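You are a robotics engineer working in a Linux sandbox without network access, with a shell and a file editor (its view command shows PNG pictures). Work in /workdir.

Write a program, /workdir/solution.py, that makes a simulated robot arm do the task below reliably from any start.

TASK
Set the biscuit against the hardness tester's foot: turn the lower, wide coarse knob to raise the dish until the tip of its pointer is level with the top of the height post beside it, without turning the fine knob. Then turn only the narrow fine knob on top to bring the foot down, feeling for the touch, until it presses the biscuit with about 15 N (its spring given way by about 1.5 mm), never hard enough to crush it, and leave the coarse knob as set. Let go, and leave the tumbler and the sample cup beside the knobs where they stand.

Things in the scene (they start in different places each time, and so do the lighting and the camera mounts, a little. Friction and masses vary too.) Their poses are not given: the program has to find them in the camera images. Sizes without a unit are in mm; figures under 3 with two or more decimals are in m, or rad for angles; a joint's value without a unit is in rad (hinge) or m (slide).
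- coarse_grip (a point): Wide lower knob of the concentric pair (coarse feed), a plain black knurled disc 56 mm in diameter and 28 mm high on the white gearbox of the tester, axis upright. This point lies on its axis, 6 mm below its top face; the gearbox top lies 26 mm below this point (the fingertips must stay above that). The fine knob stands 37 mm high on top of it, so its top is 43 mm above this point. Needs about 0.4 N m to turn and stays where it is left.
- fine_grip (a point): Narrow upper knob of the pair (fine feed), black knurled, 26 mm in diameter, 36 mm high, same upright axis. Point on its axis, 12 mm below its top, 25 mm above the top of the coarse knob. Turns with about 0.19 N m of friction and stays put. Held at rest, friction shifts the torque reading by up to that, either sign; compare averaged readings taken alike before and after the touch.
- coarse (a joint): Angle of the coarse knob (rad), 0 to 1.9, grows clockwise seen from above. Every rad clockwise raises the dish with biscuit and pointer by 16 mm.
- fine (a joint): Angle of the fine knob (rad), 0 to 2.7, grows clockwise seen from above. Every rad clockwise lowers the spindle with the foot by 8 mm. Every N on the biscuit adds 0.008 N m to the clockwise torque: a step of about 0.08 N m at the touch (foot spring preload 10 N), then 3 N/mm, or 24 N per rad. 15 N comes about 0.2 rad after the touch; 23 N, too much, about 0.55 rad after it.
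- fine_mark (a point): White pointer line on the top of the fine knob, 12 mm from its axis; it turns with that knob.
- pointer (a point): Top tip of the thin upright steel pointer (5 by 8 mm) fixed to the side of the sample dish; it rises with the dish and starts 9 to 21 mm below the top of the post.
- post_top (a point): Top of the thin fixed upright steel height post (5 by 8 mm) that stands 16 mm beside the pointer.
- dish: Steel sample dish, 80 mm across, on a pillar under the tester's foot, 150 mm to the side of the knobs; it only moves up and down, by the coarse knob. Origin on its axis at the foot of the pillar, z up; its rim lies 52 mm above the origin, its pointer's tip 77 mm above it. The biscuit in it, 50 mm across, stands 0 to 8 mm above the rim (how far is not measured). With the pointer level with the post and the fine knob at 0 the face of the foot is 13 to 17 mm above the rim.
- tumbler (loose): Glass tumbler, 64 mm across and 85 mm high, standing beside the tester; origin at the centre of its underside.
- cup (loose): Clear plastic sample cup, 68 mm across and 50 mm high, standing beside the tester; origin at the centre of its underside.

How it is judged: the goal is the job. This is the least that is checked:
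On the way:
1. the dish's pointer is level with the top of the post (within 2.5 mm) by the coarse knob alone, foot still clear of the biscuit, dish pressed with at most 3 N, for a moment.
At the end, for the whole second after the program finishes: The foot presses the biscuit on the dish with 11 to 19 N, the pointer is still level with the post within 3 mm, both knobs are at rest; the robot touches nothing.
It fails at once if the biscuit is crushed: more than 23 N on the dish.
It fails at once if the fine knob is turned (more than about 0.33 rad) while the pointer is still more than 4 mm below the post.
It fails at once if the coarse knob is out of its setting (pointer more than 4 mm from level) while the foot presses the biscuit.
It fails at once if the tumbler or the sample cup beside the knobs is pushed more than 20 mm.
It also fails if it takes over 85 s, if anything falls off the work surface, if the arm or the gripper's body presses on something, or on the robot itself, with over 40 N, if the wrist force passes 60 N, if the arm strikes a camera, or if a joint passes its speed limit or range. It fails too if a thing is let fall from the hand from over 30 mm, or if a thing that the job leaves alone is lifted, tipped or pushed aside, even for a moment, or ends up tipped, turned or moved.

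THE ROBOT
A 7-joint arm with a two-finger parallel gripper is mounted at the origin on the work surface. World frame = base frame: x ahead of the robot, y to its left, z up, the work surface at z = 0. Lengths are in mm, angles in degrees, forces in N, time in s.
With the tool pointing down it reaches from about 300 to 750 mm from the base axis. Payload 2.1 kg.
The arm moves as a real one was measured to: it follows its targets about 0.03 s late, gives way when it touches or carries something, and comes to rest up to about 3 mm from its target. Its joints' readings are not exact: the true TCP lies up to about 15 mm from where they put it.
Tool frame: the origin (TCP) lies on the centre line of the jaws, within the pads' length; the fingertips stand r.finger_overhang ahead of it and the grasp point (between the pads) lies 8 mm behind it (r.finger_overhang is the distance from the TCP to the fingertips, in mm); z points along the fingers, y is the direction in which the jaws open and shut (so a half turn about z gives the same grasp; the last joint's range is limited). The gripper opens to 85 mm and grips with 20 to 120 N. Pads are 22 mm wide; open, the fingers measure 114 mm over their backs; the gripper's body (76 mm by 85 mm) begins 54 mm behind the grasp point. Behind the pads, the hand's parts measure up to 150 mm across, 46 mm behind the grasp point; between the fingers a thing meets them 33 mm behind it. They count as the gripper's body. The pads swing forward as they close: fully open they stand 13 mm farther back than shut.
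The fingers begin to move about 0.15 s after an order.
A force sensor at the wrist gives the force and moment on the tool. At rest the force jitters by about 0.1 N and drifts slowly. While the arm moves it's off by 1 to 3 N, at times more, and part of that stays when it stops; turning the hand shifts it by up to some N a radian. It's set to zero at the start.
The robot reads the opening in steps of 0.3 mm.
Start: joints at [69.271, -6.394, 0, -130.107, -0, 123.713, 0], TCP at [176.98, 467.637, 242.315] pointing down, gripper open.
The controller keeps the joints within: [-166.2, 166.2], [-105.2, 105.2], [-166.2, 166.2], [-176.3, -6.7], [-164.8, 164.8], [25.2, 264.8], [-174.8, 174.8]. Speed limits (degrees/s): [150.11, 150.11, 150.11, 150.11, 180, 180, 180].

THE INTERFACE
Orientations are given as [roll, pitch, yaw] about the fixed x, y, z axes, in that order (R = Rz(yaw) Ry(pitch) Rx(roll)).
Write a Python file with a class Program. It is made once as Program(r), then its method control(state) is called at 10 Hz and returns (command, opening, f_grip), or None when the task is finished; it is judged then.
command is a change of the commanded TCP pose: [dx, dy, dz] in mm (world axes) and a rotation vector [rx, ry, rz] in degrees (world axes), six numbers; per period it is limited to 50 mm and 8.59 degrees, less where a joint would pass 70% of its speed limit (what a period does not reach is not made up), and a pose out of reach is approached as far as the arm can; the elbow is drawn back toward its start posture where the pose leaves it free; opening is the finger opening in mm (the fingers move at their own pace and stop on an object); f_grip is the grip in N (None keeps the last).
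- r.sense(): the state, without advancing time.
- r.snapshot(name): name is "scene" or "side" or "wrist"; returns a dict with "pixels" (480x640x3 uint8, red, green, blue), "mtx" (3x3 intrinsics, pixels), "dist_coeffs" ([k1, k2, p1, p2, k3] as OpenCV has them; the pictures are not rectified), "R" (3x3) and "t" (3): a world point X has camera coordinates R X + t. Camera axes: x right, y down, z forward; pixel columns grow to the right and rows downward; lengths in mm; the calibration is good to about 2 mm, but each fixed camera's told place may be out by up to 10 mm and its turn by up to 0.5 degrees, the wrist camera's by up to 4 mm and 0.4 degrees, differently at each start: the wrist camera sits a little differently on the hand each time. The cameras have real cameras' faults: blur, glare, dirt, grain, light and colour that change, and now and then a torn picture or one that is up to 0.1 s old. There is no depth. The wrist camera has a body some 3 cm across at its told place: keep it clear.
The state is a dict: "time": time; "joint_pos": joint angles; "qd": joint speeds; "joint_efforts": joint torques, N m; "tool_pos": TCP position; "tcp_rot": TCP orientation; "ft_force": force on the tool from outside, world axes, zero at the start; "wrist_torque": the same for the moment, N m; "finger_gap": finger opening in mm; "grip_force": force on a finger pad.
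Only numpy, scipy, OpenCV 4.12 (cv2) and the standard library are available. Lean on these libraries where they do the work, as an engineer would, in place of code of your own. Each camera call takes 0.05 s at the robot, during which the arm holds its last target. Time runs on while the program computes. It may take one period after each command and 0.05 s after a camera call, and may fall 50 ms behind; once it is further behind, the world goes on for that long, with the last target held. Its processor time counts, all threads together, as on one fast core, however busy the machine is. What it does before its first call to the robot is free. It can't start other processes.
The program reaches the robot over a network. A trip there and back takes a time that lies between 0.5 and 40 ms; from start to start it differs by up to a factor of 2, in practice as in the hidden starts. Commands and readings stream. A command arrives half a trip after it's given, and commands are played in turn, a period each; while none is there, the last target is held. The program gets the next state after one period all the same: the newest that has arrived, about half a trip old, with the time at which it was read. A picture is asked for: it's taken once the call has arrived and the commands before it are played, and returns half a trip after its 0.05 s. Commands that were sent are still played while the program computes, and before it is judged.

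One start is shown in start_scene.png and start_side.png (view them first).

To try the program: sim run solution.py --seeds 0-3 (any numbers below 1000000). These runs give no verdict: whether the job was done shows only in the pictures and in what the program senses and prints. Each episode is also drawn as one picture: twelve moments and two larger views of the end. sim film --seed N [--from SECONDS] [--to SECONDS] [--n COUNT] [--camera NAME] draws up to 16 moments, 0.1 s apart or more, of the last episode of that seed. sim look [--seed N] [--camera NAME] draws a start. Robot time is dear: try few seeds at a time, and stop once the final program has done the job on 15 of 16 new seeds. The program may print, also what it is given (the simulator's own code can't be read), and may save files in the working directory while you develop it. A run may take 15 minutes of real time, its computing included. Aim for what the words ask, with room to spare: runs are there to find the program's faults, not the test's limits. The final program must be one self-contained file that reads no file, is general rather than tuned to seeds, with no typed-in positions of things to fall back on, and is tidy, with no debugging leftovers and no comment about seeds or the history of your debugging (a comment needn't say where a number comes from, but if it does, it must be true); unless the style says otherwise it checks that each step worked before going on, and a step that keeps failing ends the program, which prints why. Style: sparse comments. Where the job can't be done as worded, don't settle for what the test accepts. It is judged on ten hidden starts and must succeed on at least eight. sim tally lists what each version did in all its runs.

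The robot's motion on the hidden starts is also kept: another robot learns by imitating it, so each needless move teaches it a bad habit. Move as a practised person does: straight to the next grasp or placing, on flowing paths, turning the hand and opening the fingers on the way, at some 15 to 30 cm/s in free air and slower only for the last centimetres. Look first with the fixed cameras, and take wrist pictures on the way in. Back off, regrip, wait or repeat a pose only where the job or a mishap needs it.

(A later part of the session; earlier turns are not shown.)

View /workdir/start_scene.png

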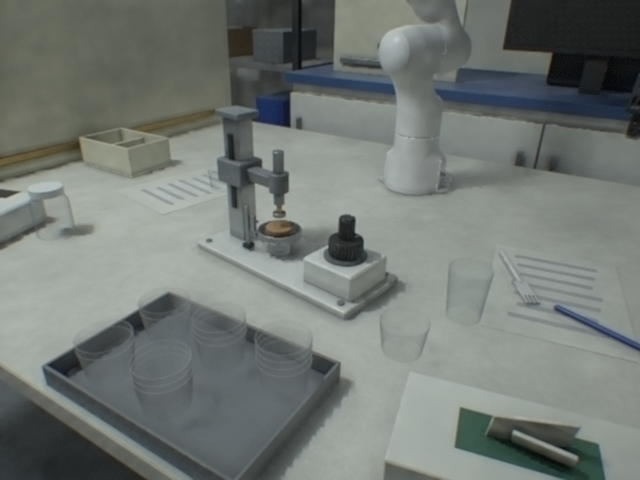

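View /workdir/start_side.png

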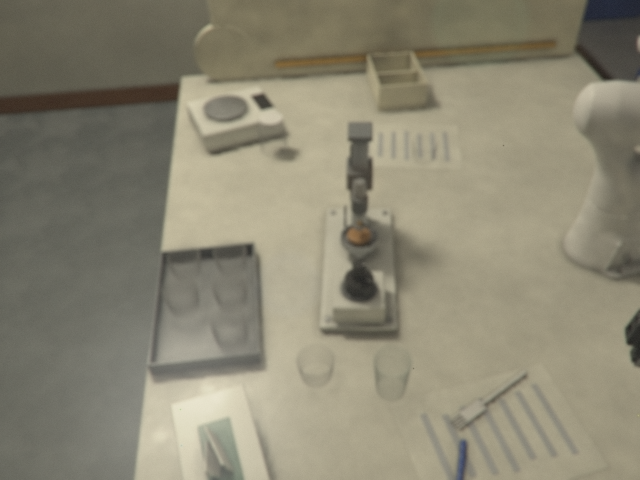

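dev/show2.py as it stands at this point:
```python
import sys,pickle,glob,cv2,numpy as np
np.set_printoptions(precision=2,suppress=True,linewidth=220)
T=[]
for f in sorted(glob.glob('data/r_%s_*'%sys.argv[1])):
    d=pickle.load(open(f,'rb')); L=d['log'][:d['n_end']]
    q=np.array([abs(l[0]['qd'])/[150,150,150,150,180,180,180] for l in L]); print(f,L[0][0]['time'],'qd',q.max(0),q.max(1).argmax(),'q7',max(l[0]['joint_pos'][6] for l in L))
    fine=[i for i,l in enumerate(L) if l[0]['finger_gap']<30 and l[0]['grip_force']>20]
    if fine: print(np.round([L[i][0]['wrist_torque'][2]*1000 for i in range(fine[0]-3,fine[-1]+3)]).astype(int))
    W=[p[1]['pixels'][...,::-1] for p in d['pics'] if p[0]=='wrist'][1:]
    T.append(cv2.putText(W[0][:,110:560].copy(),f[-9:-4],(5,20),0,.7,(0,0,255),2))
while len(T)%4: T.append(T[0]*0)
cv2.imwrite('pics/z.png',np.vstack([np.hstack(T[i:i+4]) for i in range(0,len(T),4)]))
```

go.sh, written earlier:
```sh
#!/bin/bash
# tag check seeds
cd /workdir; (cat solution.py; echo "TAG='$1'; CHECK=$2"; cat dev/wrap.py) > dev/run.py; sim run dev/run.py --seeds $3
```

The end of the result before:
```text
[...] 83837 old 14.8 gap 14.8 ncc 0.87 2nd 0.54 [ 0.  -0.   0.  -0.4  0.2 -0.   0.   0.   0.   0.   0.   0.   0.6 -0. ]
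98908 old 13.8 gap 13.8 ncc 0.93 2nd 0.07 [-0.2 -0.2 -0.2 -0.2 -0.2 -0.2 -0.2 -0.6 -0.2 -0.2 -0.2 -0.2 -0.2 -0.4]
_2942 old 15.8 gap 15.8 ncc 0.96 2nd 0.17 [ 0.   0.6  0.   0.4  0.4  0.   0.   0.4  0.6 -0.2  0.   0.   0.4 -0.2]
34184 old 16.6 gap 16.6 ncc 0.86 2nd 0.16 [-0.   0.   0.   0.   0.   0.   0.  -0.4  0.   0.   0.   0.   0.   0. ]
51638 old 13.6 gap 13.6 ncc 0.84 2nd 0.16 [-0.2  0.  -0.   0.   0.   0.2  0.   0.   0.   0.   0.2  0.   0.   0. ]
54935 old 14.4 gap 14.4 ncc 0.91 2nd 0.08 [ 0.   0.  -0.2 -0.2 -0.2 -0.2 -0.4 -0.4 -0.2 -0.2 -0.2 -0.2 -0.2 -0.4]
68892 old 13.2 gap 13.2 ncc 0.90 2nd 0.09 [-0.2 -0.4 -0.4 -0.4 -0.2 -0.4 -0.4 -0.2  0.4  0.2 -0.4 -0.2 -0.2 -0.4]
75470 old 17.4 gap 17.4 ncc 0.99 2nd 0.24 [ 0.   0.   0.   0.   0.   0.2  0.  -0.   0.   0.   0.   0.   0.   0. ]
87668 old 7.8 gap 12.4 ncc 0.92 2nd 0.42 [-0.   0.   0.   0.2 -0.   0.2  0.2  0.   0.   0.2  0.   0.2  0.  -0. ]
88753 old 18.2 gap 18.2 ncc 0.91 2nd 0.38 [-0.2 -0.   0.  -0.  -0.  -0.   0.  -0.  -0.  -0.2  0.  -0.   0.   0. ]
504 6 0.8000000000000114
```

```bash
cd /workdir; md5sum solution.py; dev/go.sh h 1 400-415 | grep -v drawn; python3 dev/t6.py h; cp pics/z.png pics/lv.png; python3 dev/show2.py h | grep qd
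```

View /workdir/pics/lv.png

```text
afaaa4641e4bcfe39c15f79c82e7a22f  solution.py
seed 400: ran (16.52 s, 0.05 s of it while the program computed)
  peaks (forces smoothed over 0.04 s; joint_speed as a share of its limit): {'wrist_N': 16.2, 'joint_speed': 0.73}
  printed:
    Dish raised by 16.0 mm; biscuit pressed with about 16.4 N
    end at 12.9
seed 401: ran (17.17 s, 0.1 s of it while the program computed)
  peaks (forces smoothed over 0.04 s; joint_speed as a share of its limit): {'wrist_N': 13.95, 'joint_speed': 0.74}
  printed:
    Dish raised by 14.0 mm; biscuit pressed with about 13.9 N
    end at 13.2
seed 402: ran (17.17 s, 0.09 s of it while the program computed)
  peaks (forces smoothed over 0.04 s; joint_speed as a share of its limit): {'wrist_N': 16.35, 'joint_speed': 0.69}
  printed:
    Dish raised by 11.6 mm; biscuit pressed with about 15.0 N
    end at 13.5
seed 403: ran (17.13 s, 0.06 s of it while the program computed)
  peaks (forces smoothed over 0.04 s; joint_speed as a share of its limit): {'wrist_N': 16.5, 'joint_speed': 0.73}
  printed:
    Dish raised by 14.0 mm; biscuit pressed with about 15.0 N
    end at 13.2
seed 404: ran (19.03 s, 0.07 s of it while the program computed)
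  peaks (forces smoothed over 0.04 s; joint_speed as a share of its limit): {'wrist_N': 16.03, 'joint_speed': 0.73}
  printed:
    Dish raised by 13.2 mm; biscuit pressed with about 15.4 N
    end at 14.7
seed 405: ran (19.37 s)
  peaks (forces smoothed over 0.04 s; joint_speed as a share of its limit): {'wrist_N': 15.1, 'joint_speed': 0.74}
  printed:
    Dish raised by 13.4 mm; biscuit pressed with about 16.5 N
    end at 14.9
seed 406: ran (16.41 s)
  peaks (forces smoothed over 0.04 s; joint_speed as a share of its limit): {'wrist_N': 12.8, 'joint_speed': 0.73}
  printed:
    Dish raised by 14.0 mm; biscuit pressed with about 15.0 N
    end at 12.7
seed 407: ran (16.97 s)
  peaks (forces smoothed over 0.04 s; joint_speed as a share of its limit): {'wrist_N': 16.37, 'joint_speed': 0.73}
  printed:
    Dish raised by 13.6 mm; biscuit pressed with about 14.5 N
    end at 13.2
seed 408: ran (17.05 s, 0.07 s of it while the program computed)
  peaks (forces smoothed over 0.04 s; joint_speed as a share of its limit): {'wrist_N': 13.67, 'joint_speed': 0.71}
  printed:
    Dish raised by 14.8 mm; biscuit pressed with about 15.7 N
    end at 13.4
seed 409: ran (15.48 s, 0.07 s of it while the program computed)
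  peaks (forces smoothed over 0.04 s; joint_speed as a share of its limit): {'wrist_N': 15.71, 'joint_speed': 0.74}
  printed:
    Dish raised by 11.0 mm; biscuit pressed with about 15.5 N
    end at 11.8
seed 410: ran (15.93 s, 0.07 s of it while the program computed)
  peaks (forces smoothed over 0.04 s; joint_speed as a share of its limit): {'wrist_N': 15.56, 'joint_speed': 0.73}
  printed:
    Dish raised by 17.2 mm; biscuit pressed with about 15.6 N
    end at 12.5
seed 411: ran (16.27 s)
  peaks (forces smoothed over 0.04 s; joint_speed as a share of its limit): {'wrist_N': 14.4, 'joint_speed': 0.73}
  printed:
    Dish raised by 12.4 mm; biscuit pressed with about 14.9 N
    end at 12.6
seed 412: ran (17.93 s, 0.06 s of it while the program computed)
  peaks (forces smoothed over 0.04 s; joint_speed as a share of its limit): {'wrist_N': 13.27, 'joint_speed': 0.68}
  printed:
    Dish raised by 19.6 mm; biscuit pressed with about 15.4 N
    end at 14.2
seed 413: ran (18.87 s)
  peaks (forces smoothed over 0.04 s; joint_speed as a share of its limit): {'wrist_N': 15.18, 'joint_speed': 0.71}
  printed:
    Dish raised by 16.2 mm; biscuit pressed with about 15.1 N
    end at 14.9
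seed 414: ran (16.92 s, 0.06 s of it while the program computed)
  peaks (forces smoothed over 0.04 s; joint_speed as a share of its limit): {'wrist_N': 14.73, 'joint_speed': 0.73}
  printed:
    Dish raised by 16.2 mm; biscuit pressed with about 14.0 N
    end at 13.2
seed 415: ran (15.77 s)
  peaks (forces smoothed over 0.04 s; joint_speed as a share of its limit): {'wrist_N': 15.15, 'joint_speed': 0.73}
  printed:
    Dish raised by 13.0 mm; biscuit pressed with about 15.5 N
    end at 12.3
16 run
_2056 [-6.3 -6.9 -1.3 -0.1 -0.5  3. ] az 6.0 rim+25 90.6 ptr 88.0 gap 14.0 t 0.15 [0.86, 0.83]
24680 [ 9.3 -0.1 -2.4  0.8 -0.2 -0. ] az 9.8 rim+25 86.5 ptr 87.5 gap 16.0 t 0.14 [1.0, 0.75]
33396 [15.7 -0.2 -2.2  1.  -0.3  3.1] az 8.9 rim+25 92.7 ptr 95.5 gap 12.4 t 0.13 [1.0, 0.81]
41004 [ 0.2 -1.4 -2.3  0.9  0.2  5.4] az 6.0 rim+25 92.3 ptr 92.7 gap 14.0 t 0.13 [1.0, 0.84]
45733 [-2.4 -2.7 -1.8  1.6  0.1  3.2] az 5.4 rim+25 91.9 ptr 94.3 gap 13.0 t 0.12 [1.0, 0.78]
50270 [ 5.4  5.8 -1.6  1.2 -0.   0.5] az 8.3 rim+25 89.7 ptr 90.9 gap 16.2 t 0.13 [0.93, 0.86]
54191 [ 2.8  3.4 -2.5  0.4 -0.   0.7] az 9.1 rim+25 88.9 ptr 89.9 gap 13.2 t 0.09 [1.0, 0.79]
61147 [-0.4  1.8 -2.5  0.2 -0.1  4.3] az 6.8 rim+25 94.4 ptr 95.4 gap 10.8 t 0.10 [1.0, 0.76]
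_6415 [ 4.8 -6.  -1.6  0.3 -0.2  2.5] az 7.9 rim+25 90.2 ptr 92.8 gap 13.4 t 0.09 [1.0, 0.86]
66378 [ 5.7 -4.1 -3.   0.6  0.3  2.2] az 8.0 rim+25 91.9 ptr 94.1 gap 13.6 t 0.09 [1.0, 0.71]
73159 [ 6.3 -5.1 -2.7  1.1  0.6  1. ] az 8.3 rim+25 89.3 ptr 90.1 gap 17.2 t 0.09 [0.88, 0.85]
74926 [  0.3 -10.6  -2.7   1.3   0.5   2. ] az 7.0 rim+25 93.7 ptr 94.9 gap 14.0 t 0.11 [1.0, 0.76]
82447 [ 8.4 -1.  -2.5  0.4  0.5  2.5] az 8.6 rim+25 91.8 ptr 94.2 gap 11.6 t 0.09 [1.0, 0.74]
89081 [11.1 -7.6 -2.4  0.3  0.3  0.6] az 9.7 rim+25 90.5 ptr 92.1 gap 14.8 t 0.08 [1.0, 0.76]
94008 [-1.  -1.1 -2.4  1.   0.3  0.7] az 7.3 rim+25 84.6 ptr 86.4 gap 19.6 t 0.08 [0.89, 0.76]
99844 [ 5.   3.6 -3.1  1.7 -0.1  0.5] az 7.8 rim+25 84.8 ptr 84.4 gap 16.2 t 0.12 [0.86, 0.76]
data/r_h_2056.pkl 0.0 qd [0.25 0.24 0.08 0.27 0.47 0.16 0.58] 31 q7 110.43139319653966
data/r_h_24680.pkl 0.0 qd [0.26 0.27 0.08 0.29 0.34 0.27 0.57] 32 q7 126.07309129083094
data/r_h_33396.pkl 0.0 qd [0.25 0.24 0.11 0.26 0.39 0.26 0.6 ] 30 q7 122.81222867414864
data/r_h_41004.pkl 0.0 qd [0.24 0.24 0.08 0.25 0.39 0.24 0.58] 30 q7 119.99641764889203
data/r_h_45733.pkl 0.0 qd [0.22 0.27 0.08 0.34 0.32 0.25 0.53] 33 q7 120.25401464398308
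data/r_h_50270.pkl 0.0 qd [0.26 0.26 0.07 0.29 0.38 0.25 0.57] 32 q7 120.55313663571985
data/r_h_54191.pkl 0.0 qd [0.27 0.25 0.09 0.28 0.4  0.23 0.57] 32 q7 148.40898900434107
data/r_h_61147.pkl 0.0 qd [0.27 0.23 0.12 0.27 0.48 0.15 0.59] 31 q7 112.04557017880764
data/r_h_6415.pkl 0.0 qd [0.26 0.24 0.08 0.27 0.5  0.15 0.55] 32 q7 148.09834846644594
data/r_h_66378.pkl 0.0 qd [0.27 0.25 0.12 0.28 0.4  0.24 0.58] 33 q7 120.28778691938979
data/r_h_73159.pkl 0.0 qd [0.22 0.27 0.07 0.32 0.32 0.28 0.57] 32 q7 125.66065089469028
data/r_h_74926.pkl 0.0 qd [0.29 0.26 0.13 0.29 0.41 0.22 0.57] 33 q7 118.43795867640426
data/r_h_82447.pkl 0.0 qd [0.22 0.26 0.08 0.3  0.28 0.28 0.55] 34 q7 131.00308985142433
data/r_h_89081.pkl 0.0 qd [0.25 0.29 0.08 0.35 0.29 0.27 0.53] 36 q7 128.13717441084515
data/r_h_94008.pkl 0.0 qd [0.23 0.3  0.08 0.37 0.27 0.28 0.52] 35 q7 127.62910923530498
data/r_h_99844.pkl 0.0 qd [0.25 0.27 0.08 0.3  0.29 0.28 0.55] 35 q7 136.64541545120983
```

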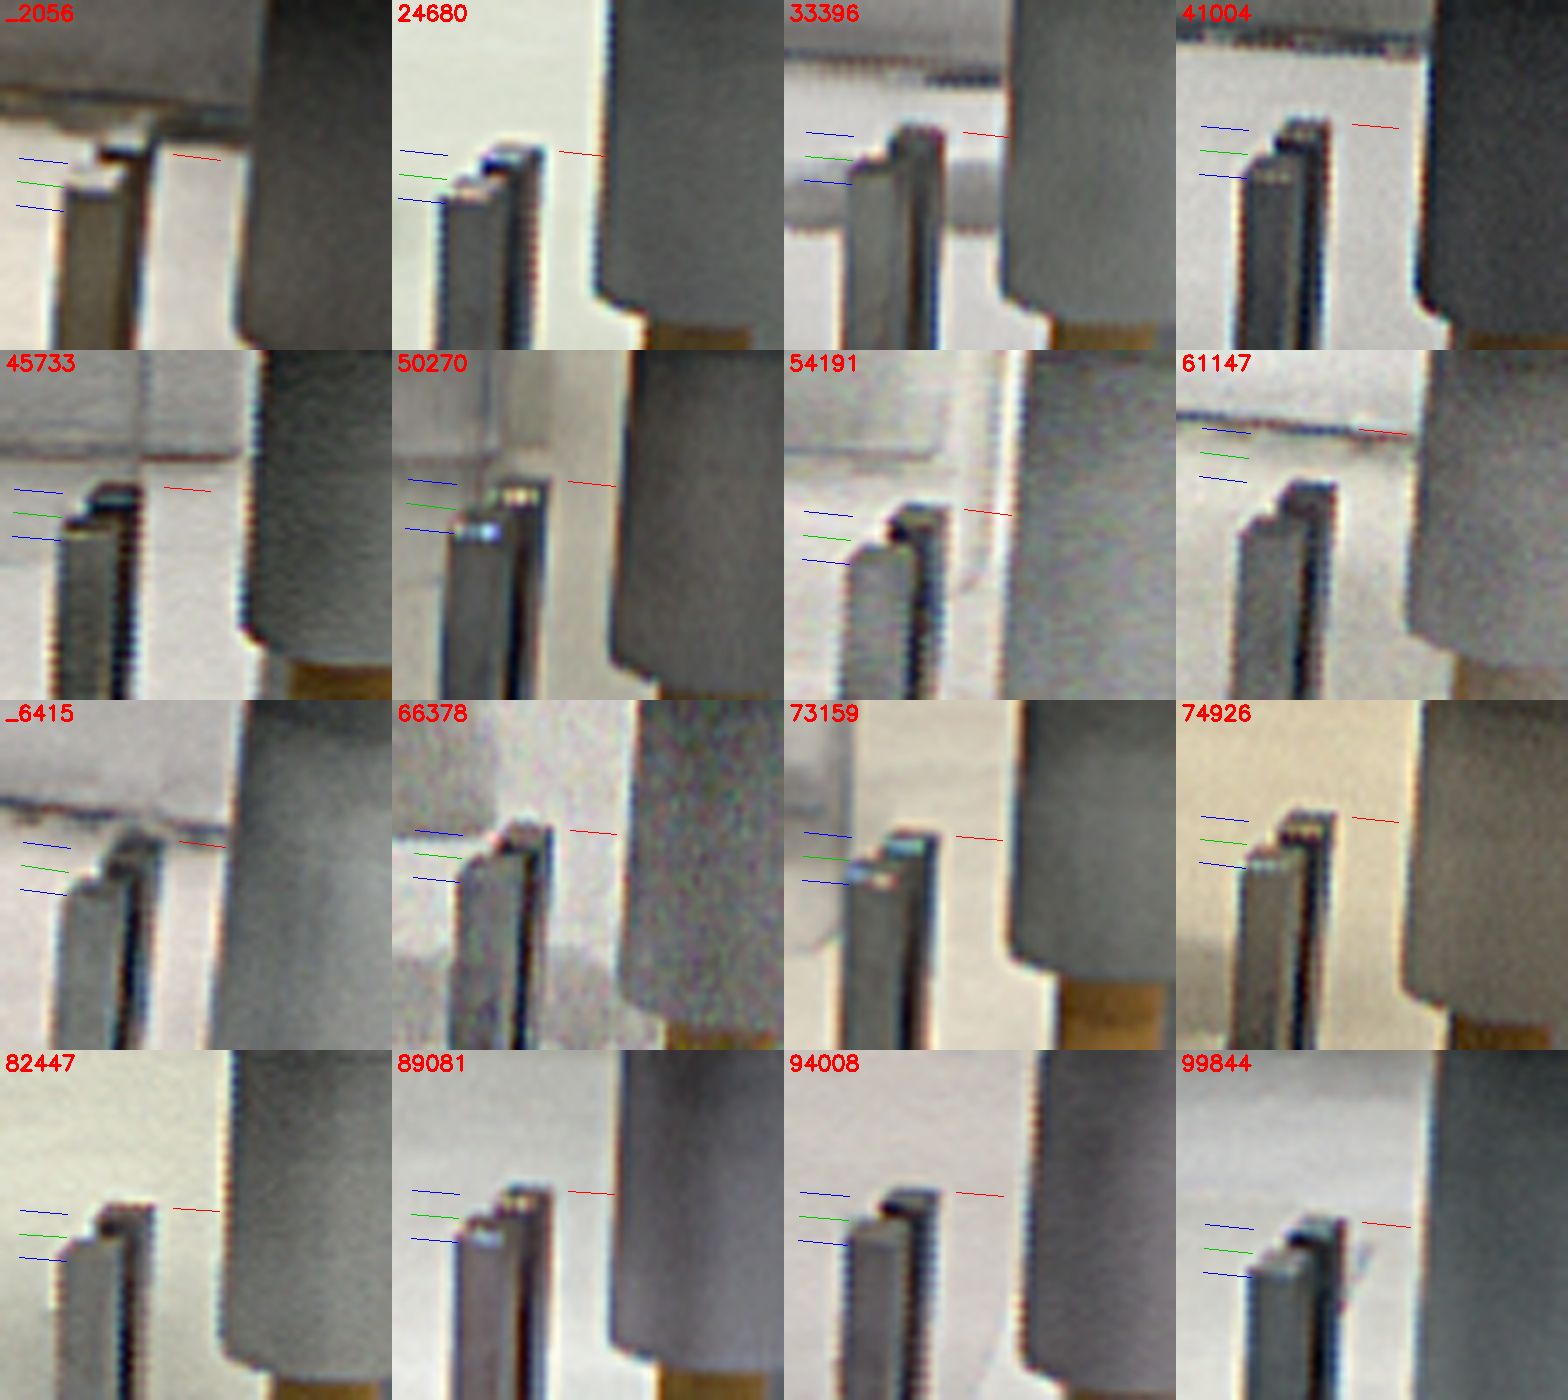

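```bash
cd /workdir; sim run solution.py --seeds 303; python3 - <<'E'
import pickle,glob,cv2,numpy as np,sys
from solution import *
T=[];N=[]
for f in sorted(glob.glob('data/r_h_*')):
    d=pickle.load(open(f,'rb')); P=d['pics']; N.append(sum(p[0]=='wrist' for p in P)); v=View(P[0][1]); x=find_tester([v,View(P[1][1])]); c=v.project(to_world(x,[-150,0,35]))
    a,b=[cv2.getRectSubPix(View(p[1]).light,(200,150),tuple(c)) for p in(P[0],P[-1])]
    a,b=[np.clip(150+900*(i-cv2.GaussianBlur(i,(0,0),6)),0,255).astype(np.uint8) for i in(a,b)]
    T.append(cv2.resize(np.dstack([a,a,b]),None,fx=2,fy=2))
print(N); cv2.imwrite('pics/z.png',np.vstack([np.hstack(T[i:i+4]) for i in range(0,16,4)]))
E
md5sum solution.py; sed -n '1,32p;255,$p' solution.py; awk 'length>120' solution.py; sim tally; cp $(ls -t pics/film_*_303.png | head -1) pics/last.png
```

View /workdir/pics/z.png

View /workdir/pics/last.png

```text
seed 303: ran (14.97 s)
  peaks (forces smoothed over 0.04 s; joint_speed as a share of its limit): {'wrist_N': 15.93, 'joint_speed': 0.57}
  printed:
    Dish raised by 12.4 mm; biscuit pressed with about 15.4 N
seed 303 drawn, picture: /workdir/pics/film_79_303.png
1 run
[4, 4, 4, 4, 4, 4, 4, 4, 4, 4, 4, 4, 4, 4, 4, 4]
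afaaa4641e4bcfe39c15f79c82e7a22f  solution.py
"""Level the hardness tester's dish with the coarse knob, then load the biscuit with the fine knob."""
import cv2
import numpy as np
from scipy.interpolate import BPoly
from scipy.optimize import least_squares
from scipy.spatial.distance import cdist
from scipy.spatial.transform import Rotation

cv2.setNumThreads(1)
PERIOD, GRIP, FORCE_LIMIT = 0.1, 60, 35
TIP_STEP = 0.2  # mm per sample around the tips of the pointer and the post

# Shape of the tester, in mm. Its frame: origin under the knobs, x toward the dish, z up.
# Cylinders are (x, radius, bottom, top).
COLLAR = (0, 35.9, 67.3, 70.3)
COARSE = (0, 27.4, 70, 98)
FINE = (0, 12.5, 99, 135)
DISH_X, DISH_RADIUS, DISH_DEPTH, POINTER_OVER_RIM = 150, 39.6, 14.1, 25
POINTER_EDGE, POST_EDGE = (190.4, 32.5), (206.4, 32.5)  # their far, outer upright edges
KNOBS_Z, BISCUIT_Z = 76, 61  # roughly, their middles as the fixed cameras see them
COARSE_GRASP_Z, FINE_GRASP_Z = 90, 119

# The feeds, in degrees, mm, N and N m.
DISH_PER_DEGREE, COARSE_TORQUE = np.radians(16), 0.4
FEEL_STEP, FINE_TRAVEL, TURN_AFTER_TOUCH = 2.5, 142, 12
TOUCH_TORQUE, TORQUE_PER_NEWTON, NEWTON_PER_DEGREE = 0.08, 0.008, np.radians(24)

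# Outline of an open pad in the tool frame.
PAD_HALF_WIDTH, PAD_TIP_Z, PAD_CORNER_Z = 10.3, -1.1, -3.6


class Failure(Exception):
    blade = np.maximum(block[rows - 12, cols - 6], block[rows - 30, cols - 6])
    corner = np.minimum(block[rows - 12, cols + 12], block[rows + 12, cols - 6]) - blade
    if corner.max() < 0.1:
        raise Failure("the wrist camera does not show the tips of the pointer and the post")
    i, j = np.unravel_index(corner.argmax(), corner.shape)
    height, col = z[rows[i, 0]], cols[0, j]
    strip = view.light_at(pose, edge[0], y[col - 10:col - 1], height + np.arange(-span, span, TIP_STEP)[:, None])
    return height, np.gradient(strip.mean(1))


def pointer_gap(view, pose, rim):
    """How far the pointer's tip stands below the top of the post."""
    expected = rim + POINTER_OVER_RIM
    pointer, pointer_slope = blade_tip(view, pose, POINTER_EDGE, expected - 5, expected + 6, 7)
    post, post_slope = blade_tip(view, pose, POST_EDGE, pointer + 4, pointer + 26, 14)
    # A highlight can split a tip in two. Both tips are lit alike, so match one against the other.
    match = cv2.matchTemplate(post_slope, pointer_slope, cv2.TM_CCORR_NORMED).ravel()
    gaps = post - pointer + TIP_STEP * (np.arange(len(match)) - len(match) // 2)
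    gap = gaps[match.argmax()]
    if match.max() < 0.5 or match.max() - match[abs(gaps - gap) > 2].max() < 0.12:
        raise Failure("the tips of the pointer and the post do not match clearly")
    if not 8 < gap < 22:
        raise Failure(f"the pointer seems to be {gap:.0f} mm below the post, which cannot be")
    return gap


def find_touch(angles, torques):
    """The angle at which the torque stepped up and stayed up, and the torque before it; or None."""
    for i in range(4, len(torques) - 1):
        free = np.median(torques[max(0, i - 9):i - 1])
        level = free + TOUCH_TORQUE / 2
        if min(torques[i:i + 2]) > level and np.median(torques[i:]) > level:
            return np.interp(level, torques[i - 1:i + 1], angles[i - 1:i + 1]), free
    return None


class Program:
    """Hand poses are [x, y, z, yaw, tilt]. Each step is a generator of commands."""

    def __init__(self, r):
        self.r = r
        self.state = r.sense()
        self.target = np.r_[self.state["tool_pos"], self.state["tcp_rot"][2], 0]
        self.opening = 85
        self.camera_error = np.zeros(3)
        self.at_knobs = False
        self.leaving = False
        self.steps = self.job()

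    def control(self, state):
        self.state = state
        if not self.leaving:
            try:
                if np.linalg.norm(state["ft_force"]) > FORCE_LIMIT:
                    raise Failure("the hand met unexpected resistance")
                return next(self.steps)
            except Failure as failure:
                print("Stopped:", failure)
            except StopIteration:
                pass
            self.leaving, self.steps = True, self.leave()
        return next(self.steps, None)

    def command(self, pose):
        turn = hand_rotation(*pose[3:]) * hand_rotation(*self.target[3:]).inv()
        change = np.r_[pose[:3] - self.target[:3], turn.as_rotvec(degrees=True)]
        self.target = pose
        return change, self.opening, GRIP

    def shifted(self, x=0, y=0, z=0, clockwise=0):
        return self.target + [x, y, z, -clockwise, 0]

    def hold(self):
        yield self.command(self.target)

    def glide(self, *controls, speed=280, spin=85, ramps=(4, 5)):
        """Follow a Bezier curve from the present target, easing in and out over so many periods."""
        path = BPoly(np.array([self.target, *controls])[:, None], [0, 1])(np.linspace(0, 1, 100))
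        moves = np.diff(path, axis=0)
        cost = np.maximum(np.linalg.norm(moves[:, :3], axis=1) / speed, np.linalg.norm(moves[:, 3:], axis=1) / spin)
        clock = np.r_[0, cost.cumsum()]
        tick = np.arange(np.ceil(clock[-1] / PERIOD + sum(ramps) / 2)) + 0.5
        pace = np.sin(np.pi / 2 * np.minimum(1, np.minimum(tick / ramps[0], tick[::-1] / ramps[1]))) ** 2
        for moment in pace.cumsum() / pace.sum() * clock[-1]:
            yield self.command(np.array([np.interp(moment, clock, column) for column in path.T]))

    def wrist_view(self):
        return View(self.r.snapshot("wrist"), hand_rotation(*self.target[3:]).apply(self.camera_error))

    def grasp(self, knob):
        width = 2 * knob[1]
        self.opening = width - 10
        for _ in range(15):
            yield from self.hold()
            if self.state["grip_force"] > GRIP / 2:
                break
        yield from self.hold()
        if self.state["grip_force"] < GRIP / 2 or abs(self.state["finger_gap"] - width) > 4:
            raise Failure(f"the fingers closed to {self.state['finger_gap']:.0f} mm, not on the knob")

    def release(self):
        """Open the fingers; returns whether they came clear."""
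        self.opening = min(self.state["finger_gap"] + 20, 85)
        for _ in range(15):
            yield from self.hold()
            if self.state["finger_gap"] > self.opening - 16:
                return True
        return False

    def job(self):
        rough = retried(lambda: find_tester([View(self.r.snapshot(name)) for name in ("scene", "side")]))
        self.camera_error = wrist_camera_error(self.wrist_view(), self.state)
        tester, gap = yield from self.look(rough)
        idle_torque = self.state["wrist_torque"][2]
        # With the hand upright, the last joint stands at about this bearing less the hand's yaw.
        bearing = np.degrees(np.arctan2(tester[1], tester[0]))
        yield from self.take_coarse_knob(tester, bearing - 60)
        yield from self.raise_dish(gap, idle_torque)
        yield from self.take_fine_knob(bearing - 22)
        load = yield from self.load_biscuit()
        print(f"Dish raised by {gap:.1f} mm; biscuit pressed with about {load:.1f} N")

    def look(self, rough):
        """Come in with the hand slanted, so that the camera sees past the knobs to the pointer and the post."""
        for x, y, z, yaw, tilt in ((-30, -4, 182, 10, 30), (-22, 10, 176, 16, 34), (-15, -12, 176, 4, 28)):
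            yield from self.glide(np.r_[to_world(rough, [x, y, z]), rough[5] + yaw, tilt])
            yield from self.hold()
            view = self.wrist_view()
            try:
                rough, rim = locate_tester(view, rough)
                return rough, pointer_gap(view, rough, rim)
            except Failure as failure:
                reason = failure
        raise reason

    def take_coarse_knob(self, tester, yaw):
        grasp, up = np.r_[to_world(tester, [0, 0, COARSE_GRASP_Z]), yaw, 0], np.array([0, 0, 1, 0, 0])
        self.at_knobs = True
        yield from self.glide(grasp + 80 * up, grasp + 55 * up, grasp, speed=150, spin=60, ramps=(4, 6))
        yield from self.hold()
        tester = recentred(self.wrist_view(), tester)
        off_centre = to_world(tester, [0, 0, COARSE_GRASP_Z]) - self.r.sense()["tool_pos"]
        yield self.command(self.shifted(*off_centre))
        yield from self.grasp(COARSE)

    def raise_dish(self, gap, idle_torque):
        first_yaw, torques = self.state["tcp_rot"][2], []
        for command in self.glide(self.shifted(clockwise=gap / DISH_PER_DEGREE), spin=50, ramps=(3, 4)):
            yield command
            torques.append(self.state["wrist_torque"][2] - idle_torque)
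        yield from self.hold()
        # A knob that follows the hand takes its usual torque; a slack grip takes less, a jammed knob more.
        if not 0.5 < np.median(torques) / COARSE_TORQUE < 1.8:
            raise Failure(f"the coarse knob took {np.median(torques):.2f} N m, so it did not turn as it should")
        raised = wrapped(first_yaw - self.state["tcp_rot"][2]) * DISH_PER_DEGREE
        if abs(raised - gap) > 1:
            raise Failure(f"the dish rose by {raised:.1f} mm instead of {gap:.1f} mm")

    def take_fine_knob(self, yaw):
        if not (yield from self.release()):
            raise Failure("the fingers do not let go of the coarse knob")
        rise = FINE_GRASP_Z - COARSE_GRASP_Z
        grasp = np.r_[self.shifted(z=rise)[:3], yaw, 0]
        for command in self.glide(self.shifted(z=0.7 * rise), grasp, ramps=(3, 4)):
            yield command
            if self.target[2] > grasp[2] - 5:
                self.opening = 42
        yield from self.grasp(FINE)

    def load_biscuit(self):
        """Turn steadily, so that friction stays the same, to a set angle past the step in the torque."""
        first_yaw = self.state["tcp_rot"][2]
        angles, torques = [], []
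        ordered, goal, touch = 0, FINE_TRAVEL, None
        while goal - ordered > 0.3:
            step = min(goal - ordered, FEEL_STEP)
            ordered += step
            yield self.command(self.shifted(clockwise=step))
            angle = wrapped(first_yaw - self.state["tcp_rot"][2])
            if angle > 3:
                angles.append(angle)
                torques.append(self.state["wrist_torque"][2])
            touch = find_touch(angles, torques)
            goal = touch[0] + TURN_AFTER_TOUCH if touch else FINE_TRAVEL
            if not touch and len(torques) > 8 and min(torques[-3:]) > np.median(torques) + 1.5 * TOUCH_TORQUE:
                raise Failure("the fine knob grew stiff without a clear touch")
        if not touch:
            raise Failure("the foot did not touch the biscuit within the fine knob's travel")
        yield from self.hold()

        angles, torques = np.array(angles), np.array(torques)
        loads = (torques - touch[1]) / TORQUE_PER_NEWTON + (ordered - angles) * NEWTON_PER_DEGREE
        load = loads[angles > touch[0]][1:].mean()
        if not 11 < load < 19:
            raise Failure(f"the torque shows {load:.1f} N on the biscuit instead of 15 N")
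        return load

    def leave(self):
        if not self.at_knobs:
            return
        if (yield from self.release()):
            yield from self.glide(self.shifted(z=60), speed=150)
        else:
            print("Stopped: the fingers do not open")
version 1, dev/grab.py: 2 runs, on seeds 0-1; peak wrist force 0 N, highest fall 0 mm, largest shift of a thing to be left alone 0 mm
version 2, dev/grab.py: 12 runs, on seeds 2-11,203,208; peak wrist force 0 N, highest fall 0 mm, largest shift of a thing to be left alone 0 mm
version 3, dev/survey.py: 2 runs, on seeds 0-1; peak wrist force 2 N, highest fall 0 mm, largest shift of a thing to be left alone 0 mm
version 4, dev/run.py: 2 runs, on seeds 0-1; peak wrist force 12 N, highest fall 0 mm, largest shift of a thing to be left alone 0 mm
version 5, dev/run.py: 8 runs, on seeds 2-9; peak wrist force 15 N, highest fall 0 mm, largest shift of a thing to be left alone 0 mm
version 6, dev/run.py: 8 runs, on seeds 2,9-15; peak wrist force 16 N, highest fall 0 mm, largest shift of a thing to be left alone 0 mm
version 7, dev/run.py: 8 runs, on seeds 100-107; peak wrist force 16 N, highest fall 0 mm, largest shift of a thing to be left alone 0 mm
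version 8, dev/run.py: 12 runs, on seeds 200-211; peak wrist force 17 N, highest fall 0 mm, largest shift of a thing to be left alone 0 mm
version 9, dev/run.py: 8 runs, on seeds 203,208,300-305; peak wrist force 16 N, highest fall 0 mm, largest shift of a thing to be left alone 0 mm
version 10, dev/run.py: 16 runs, on seeds 400-415; peak wrist force 16 N, highest fall 0 mm, largest shift of a thing to be left alone 0 mm
version 11, solution.py as it stands: 1 runs, on seeds 303; peak wrist force 16 N, highest fall 0 mm, largest shift of a thing to be left alone 0 mm
```

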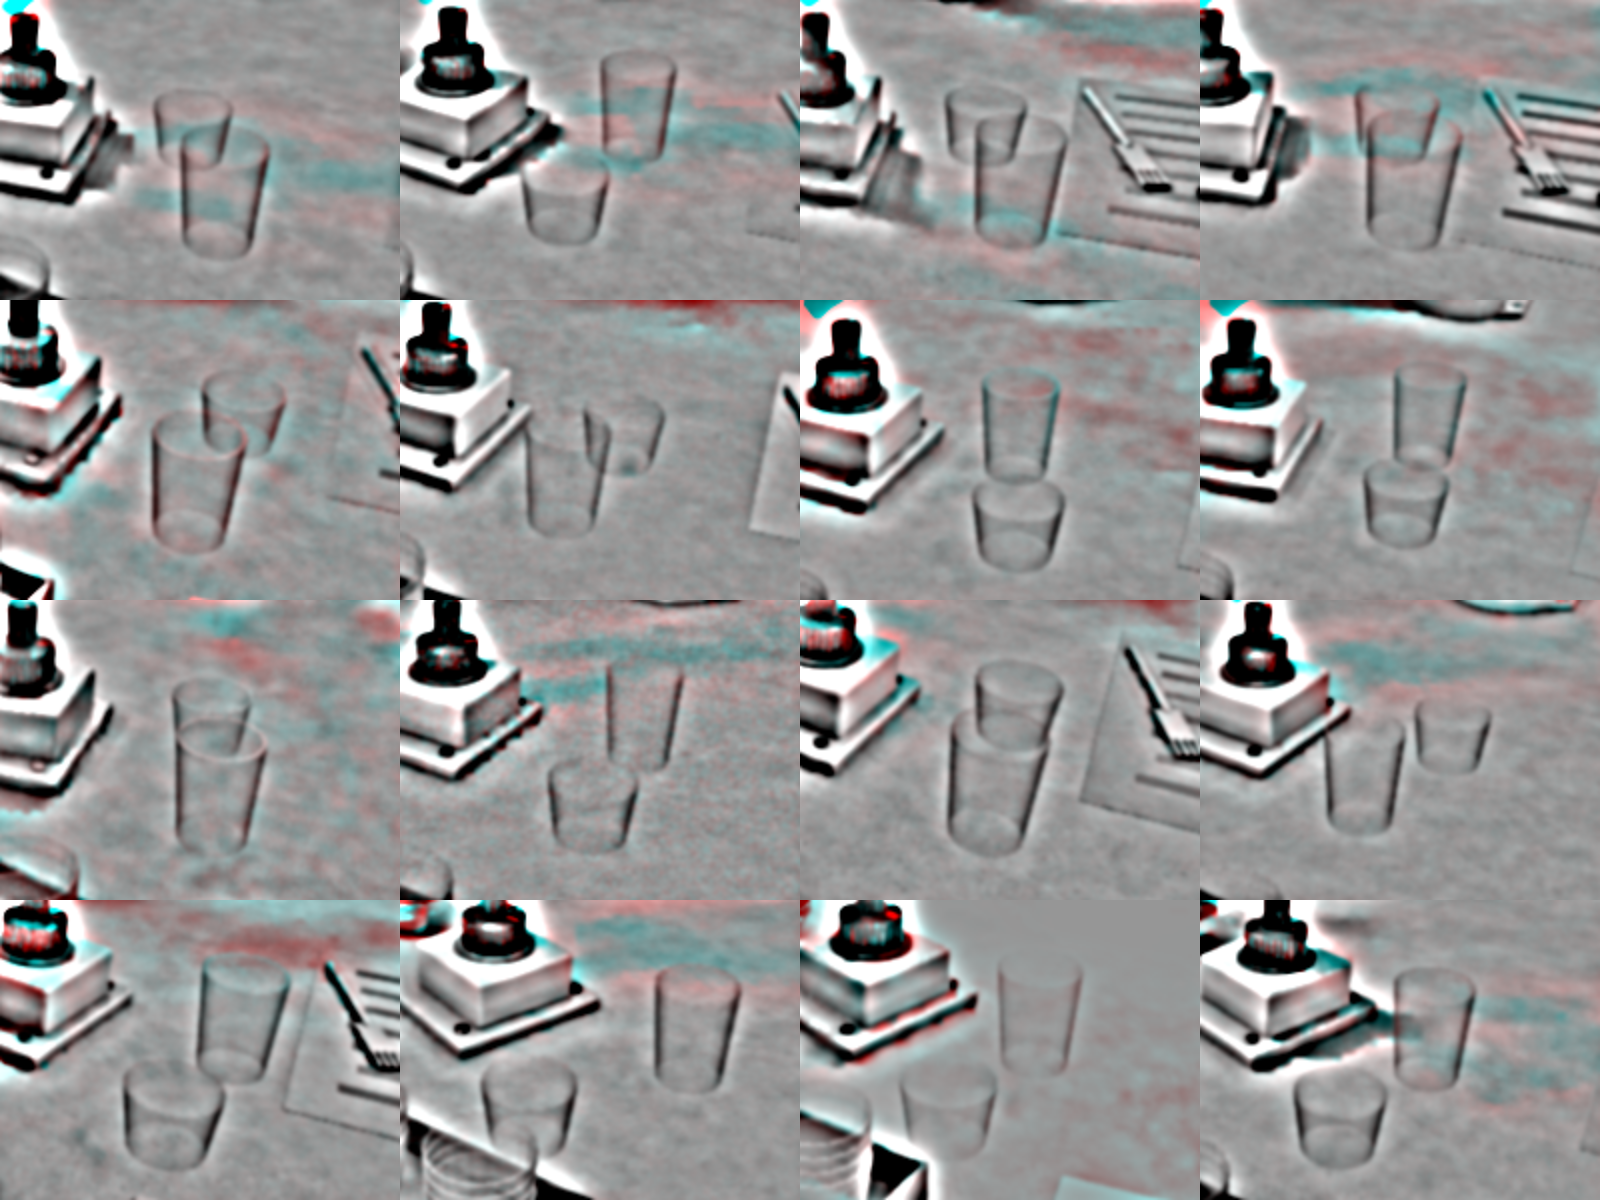

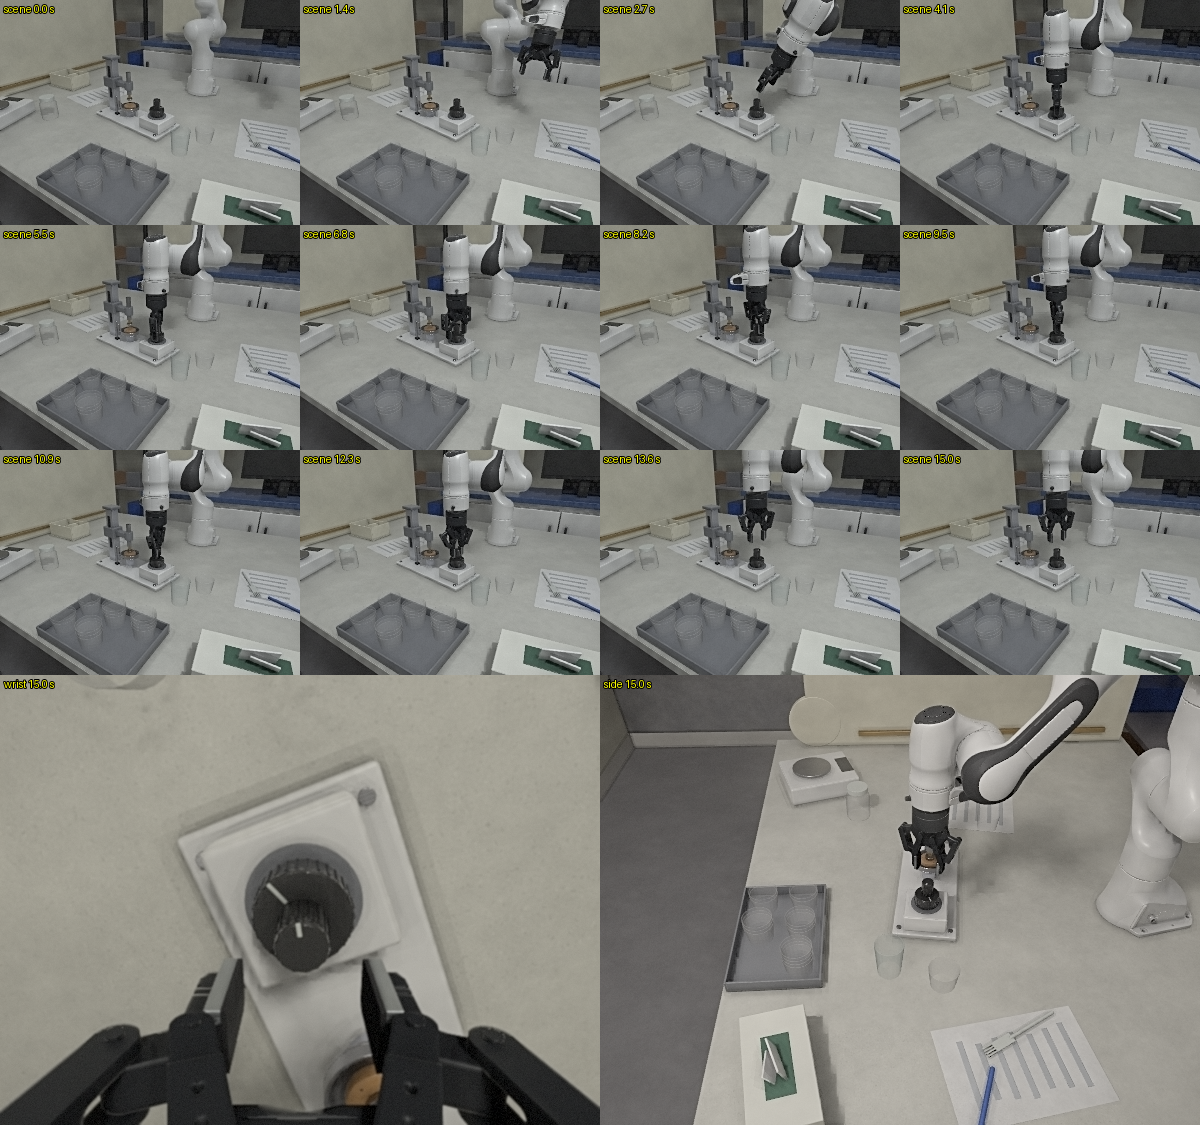

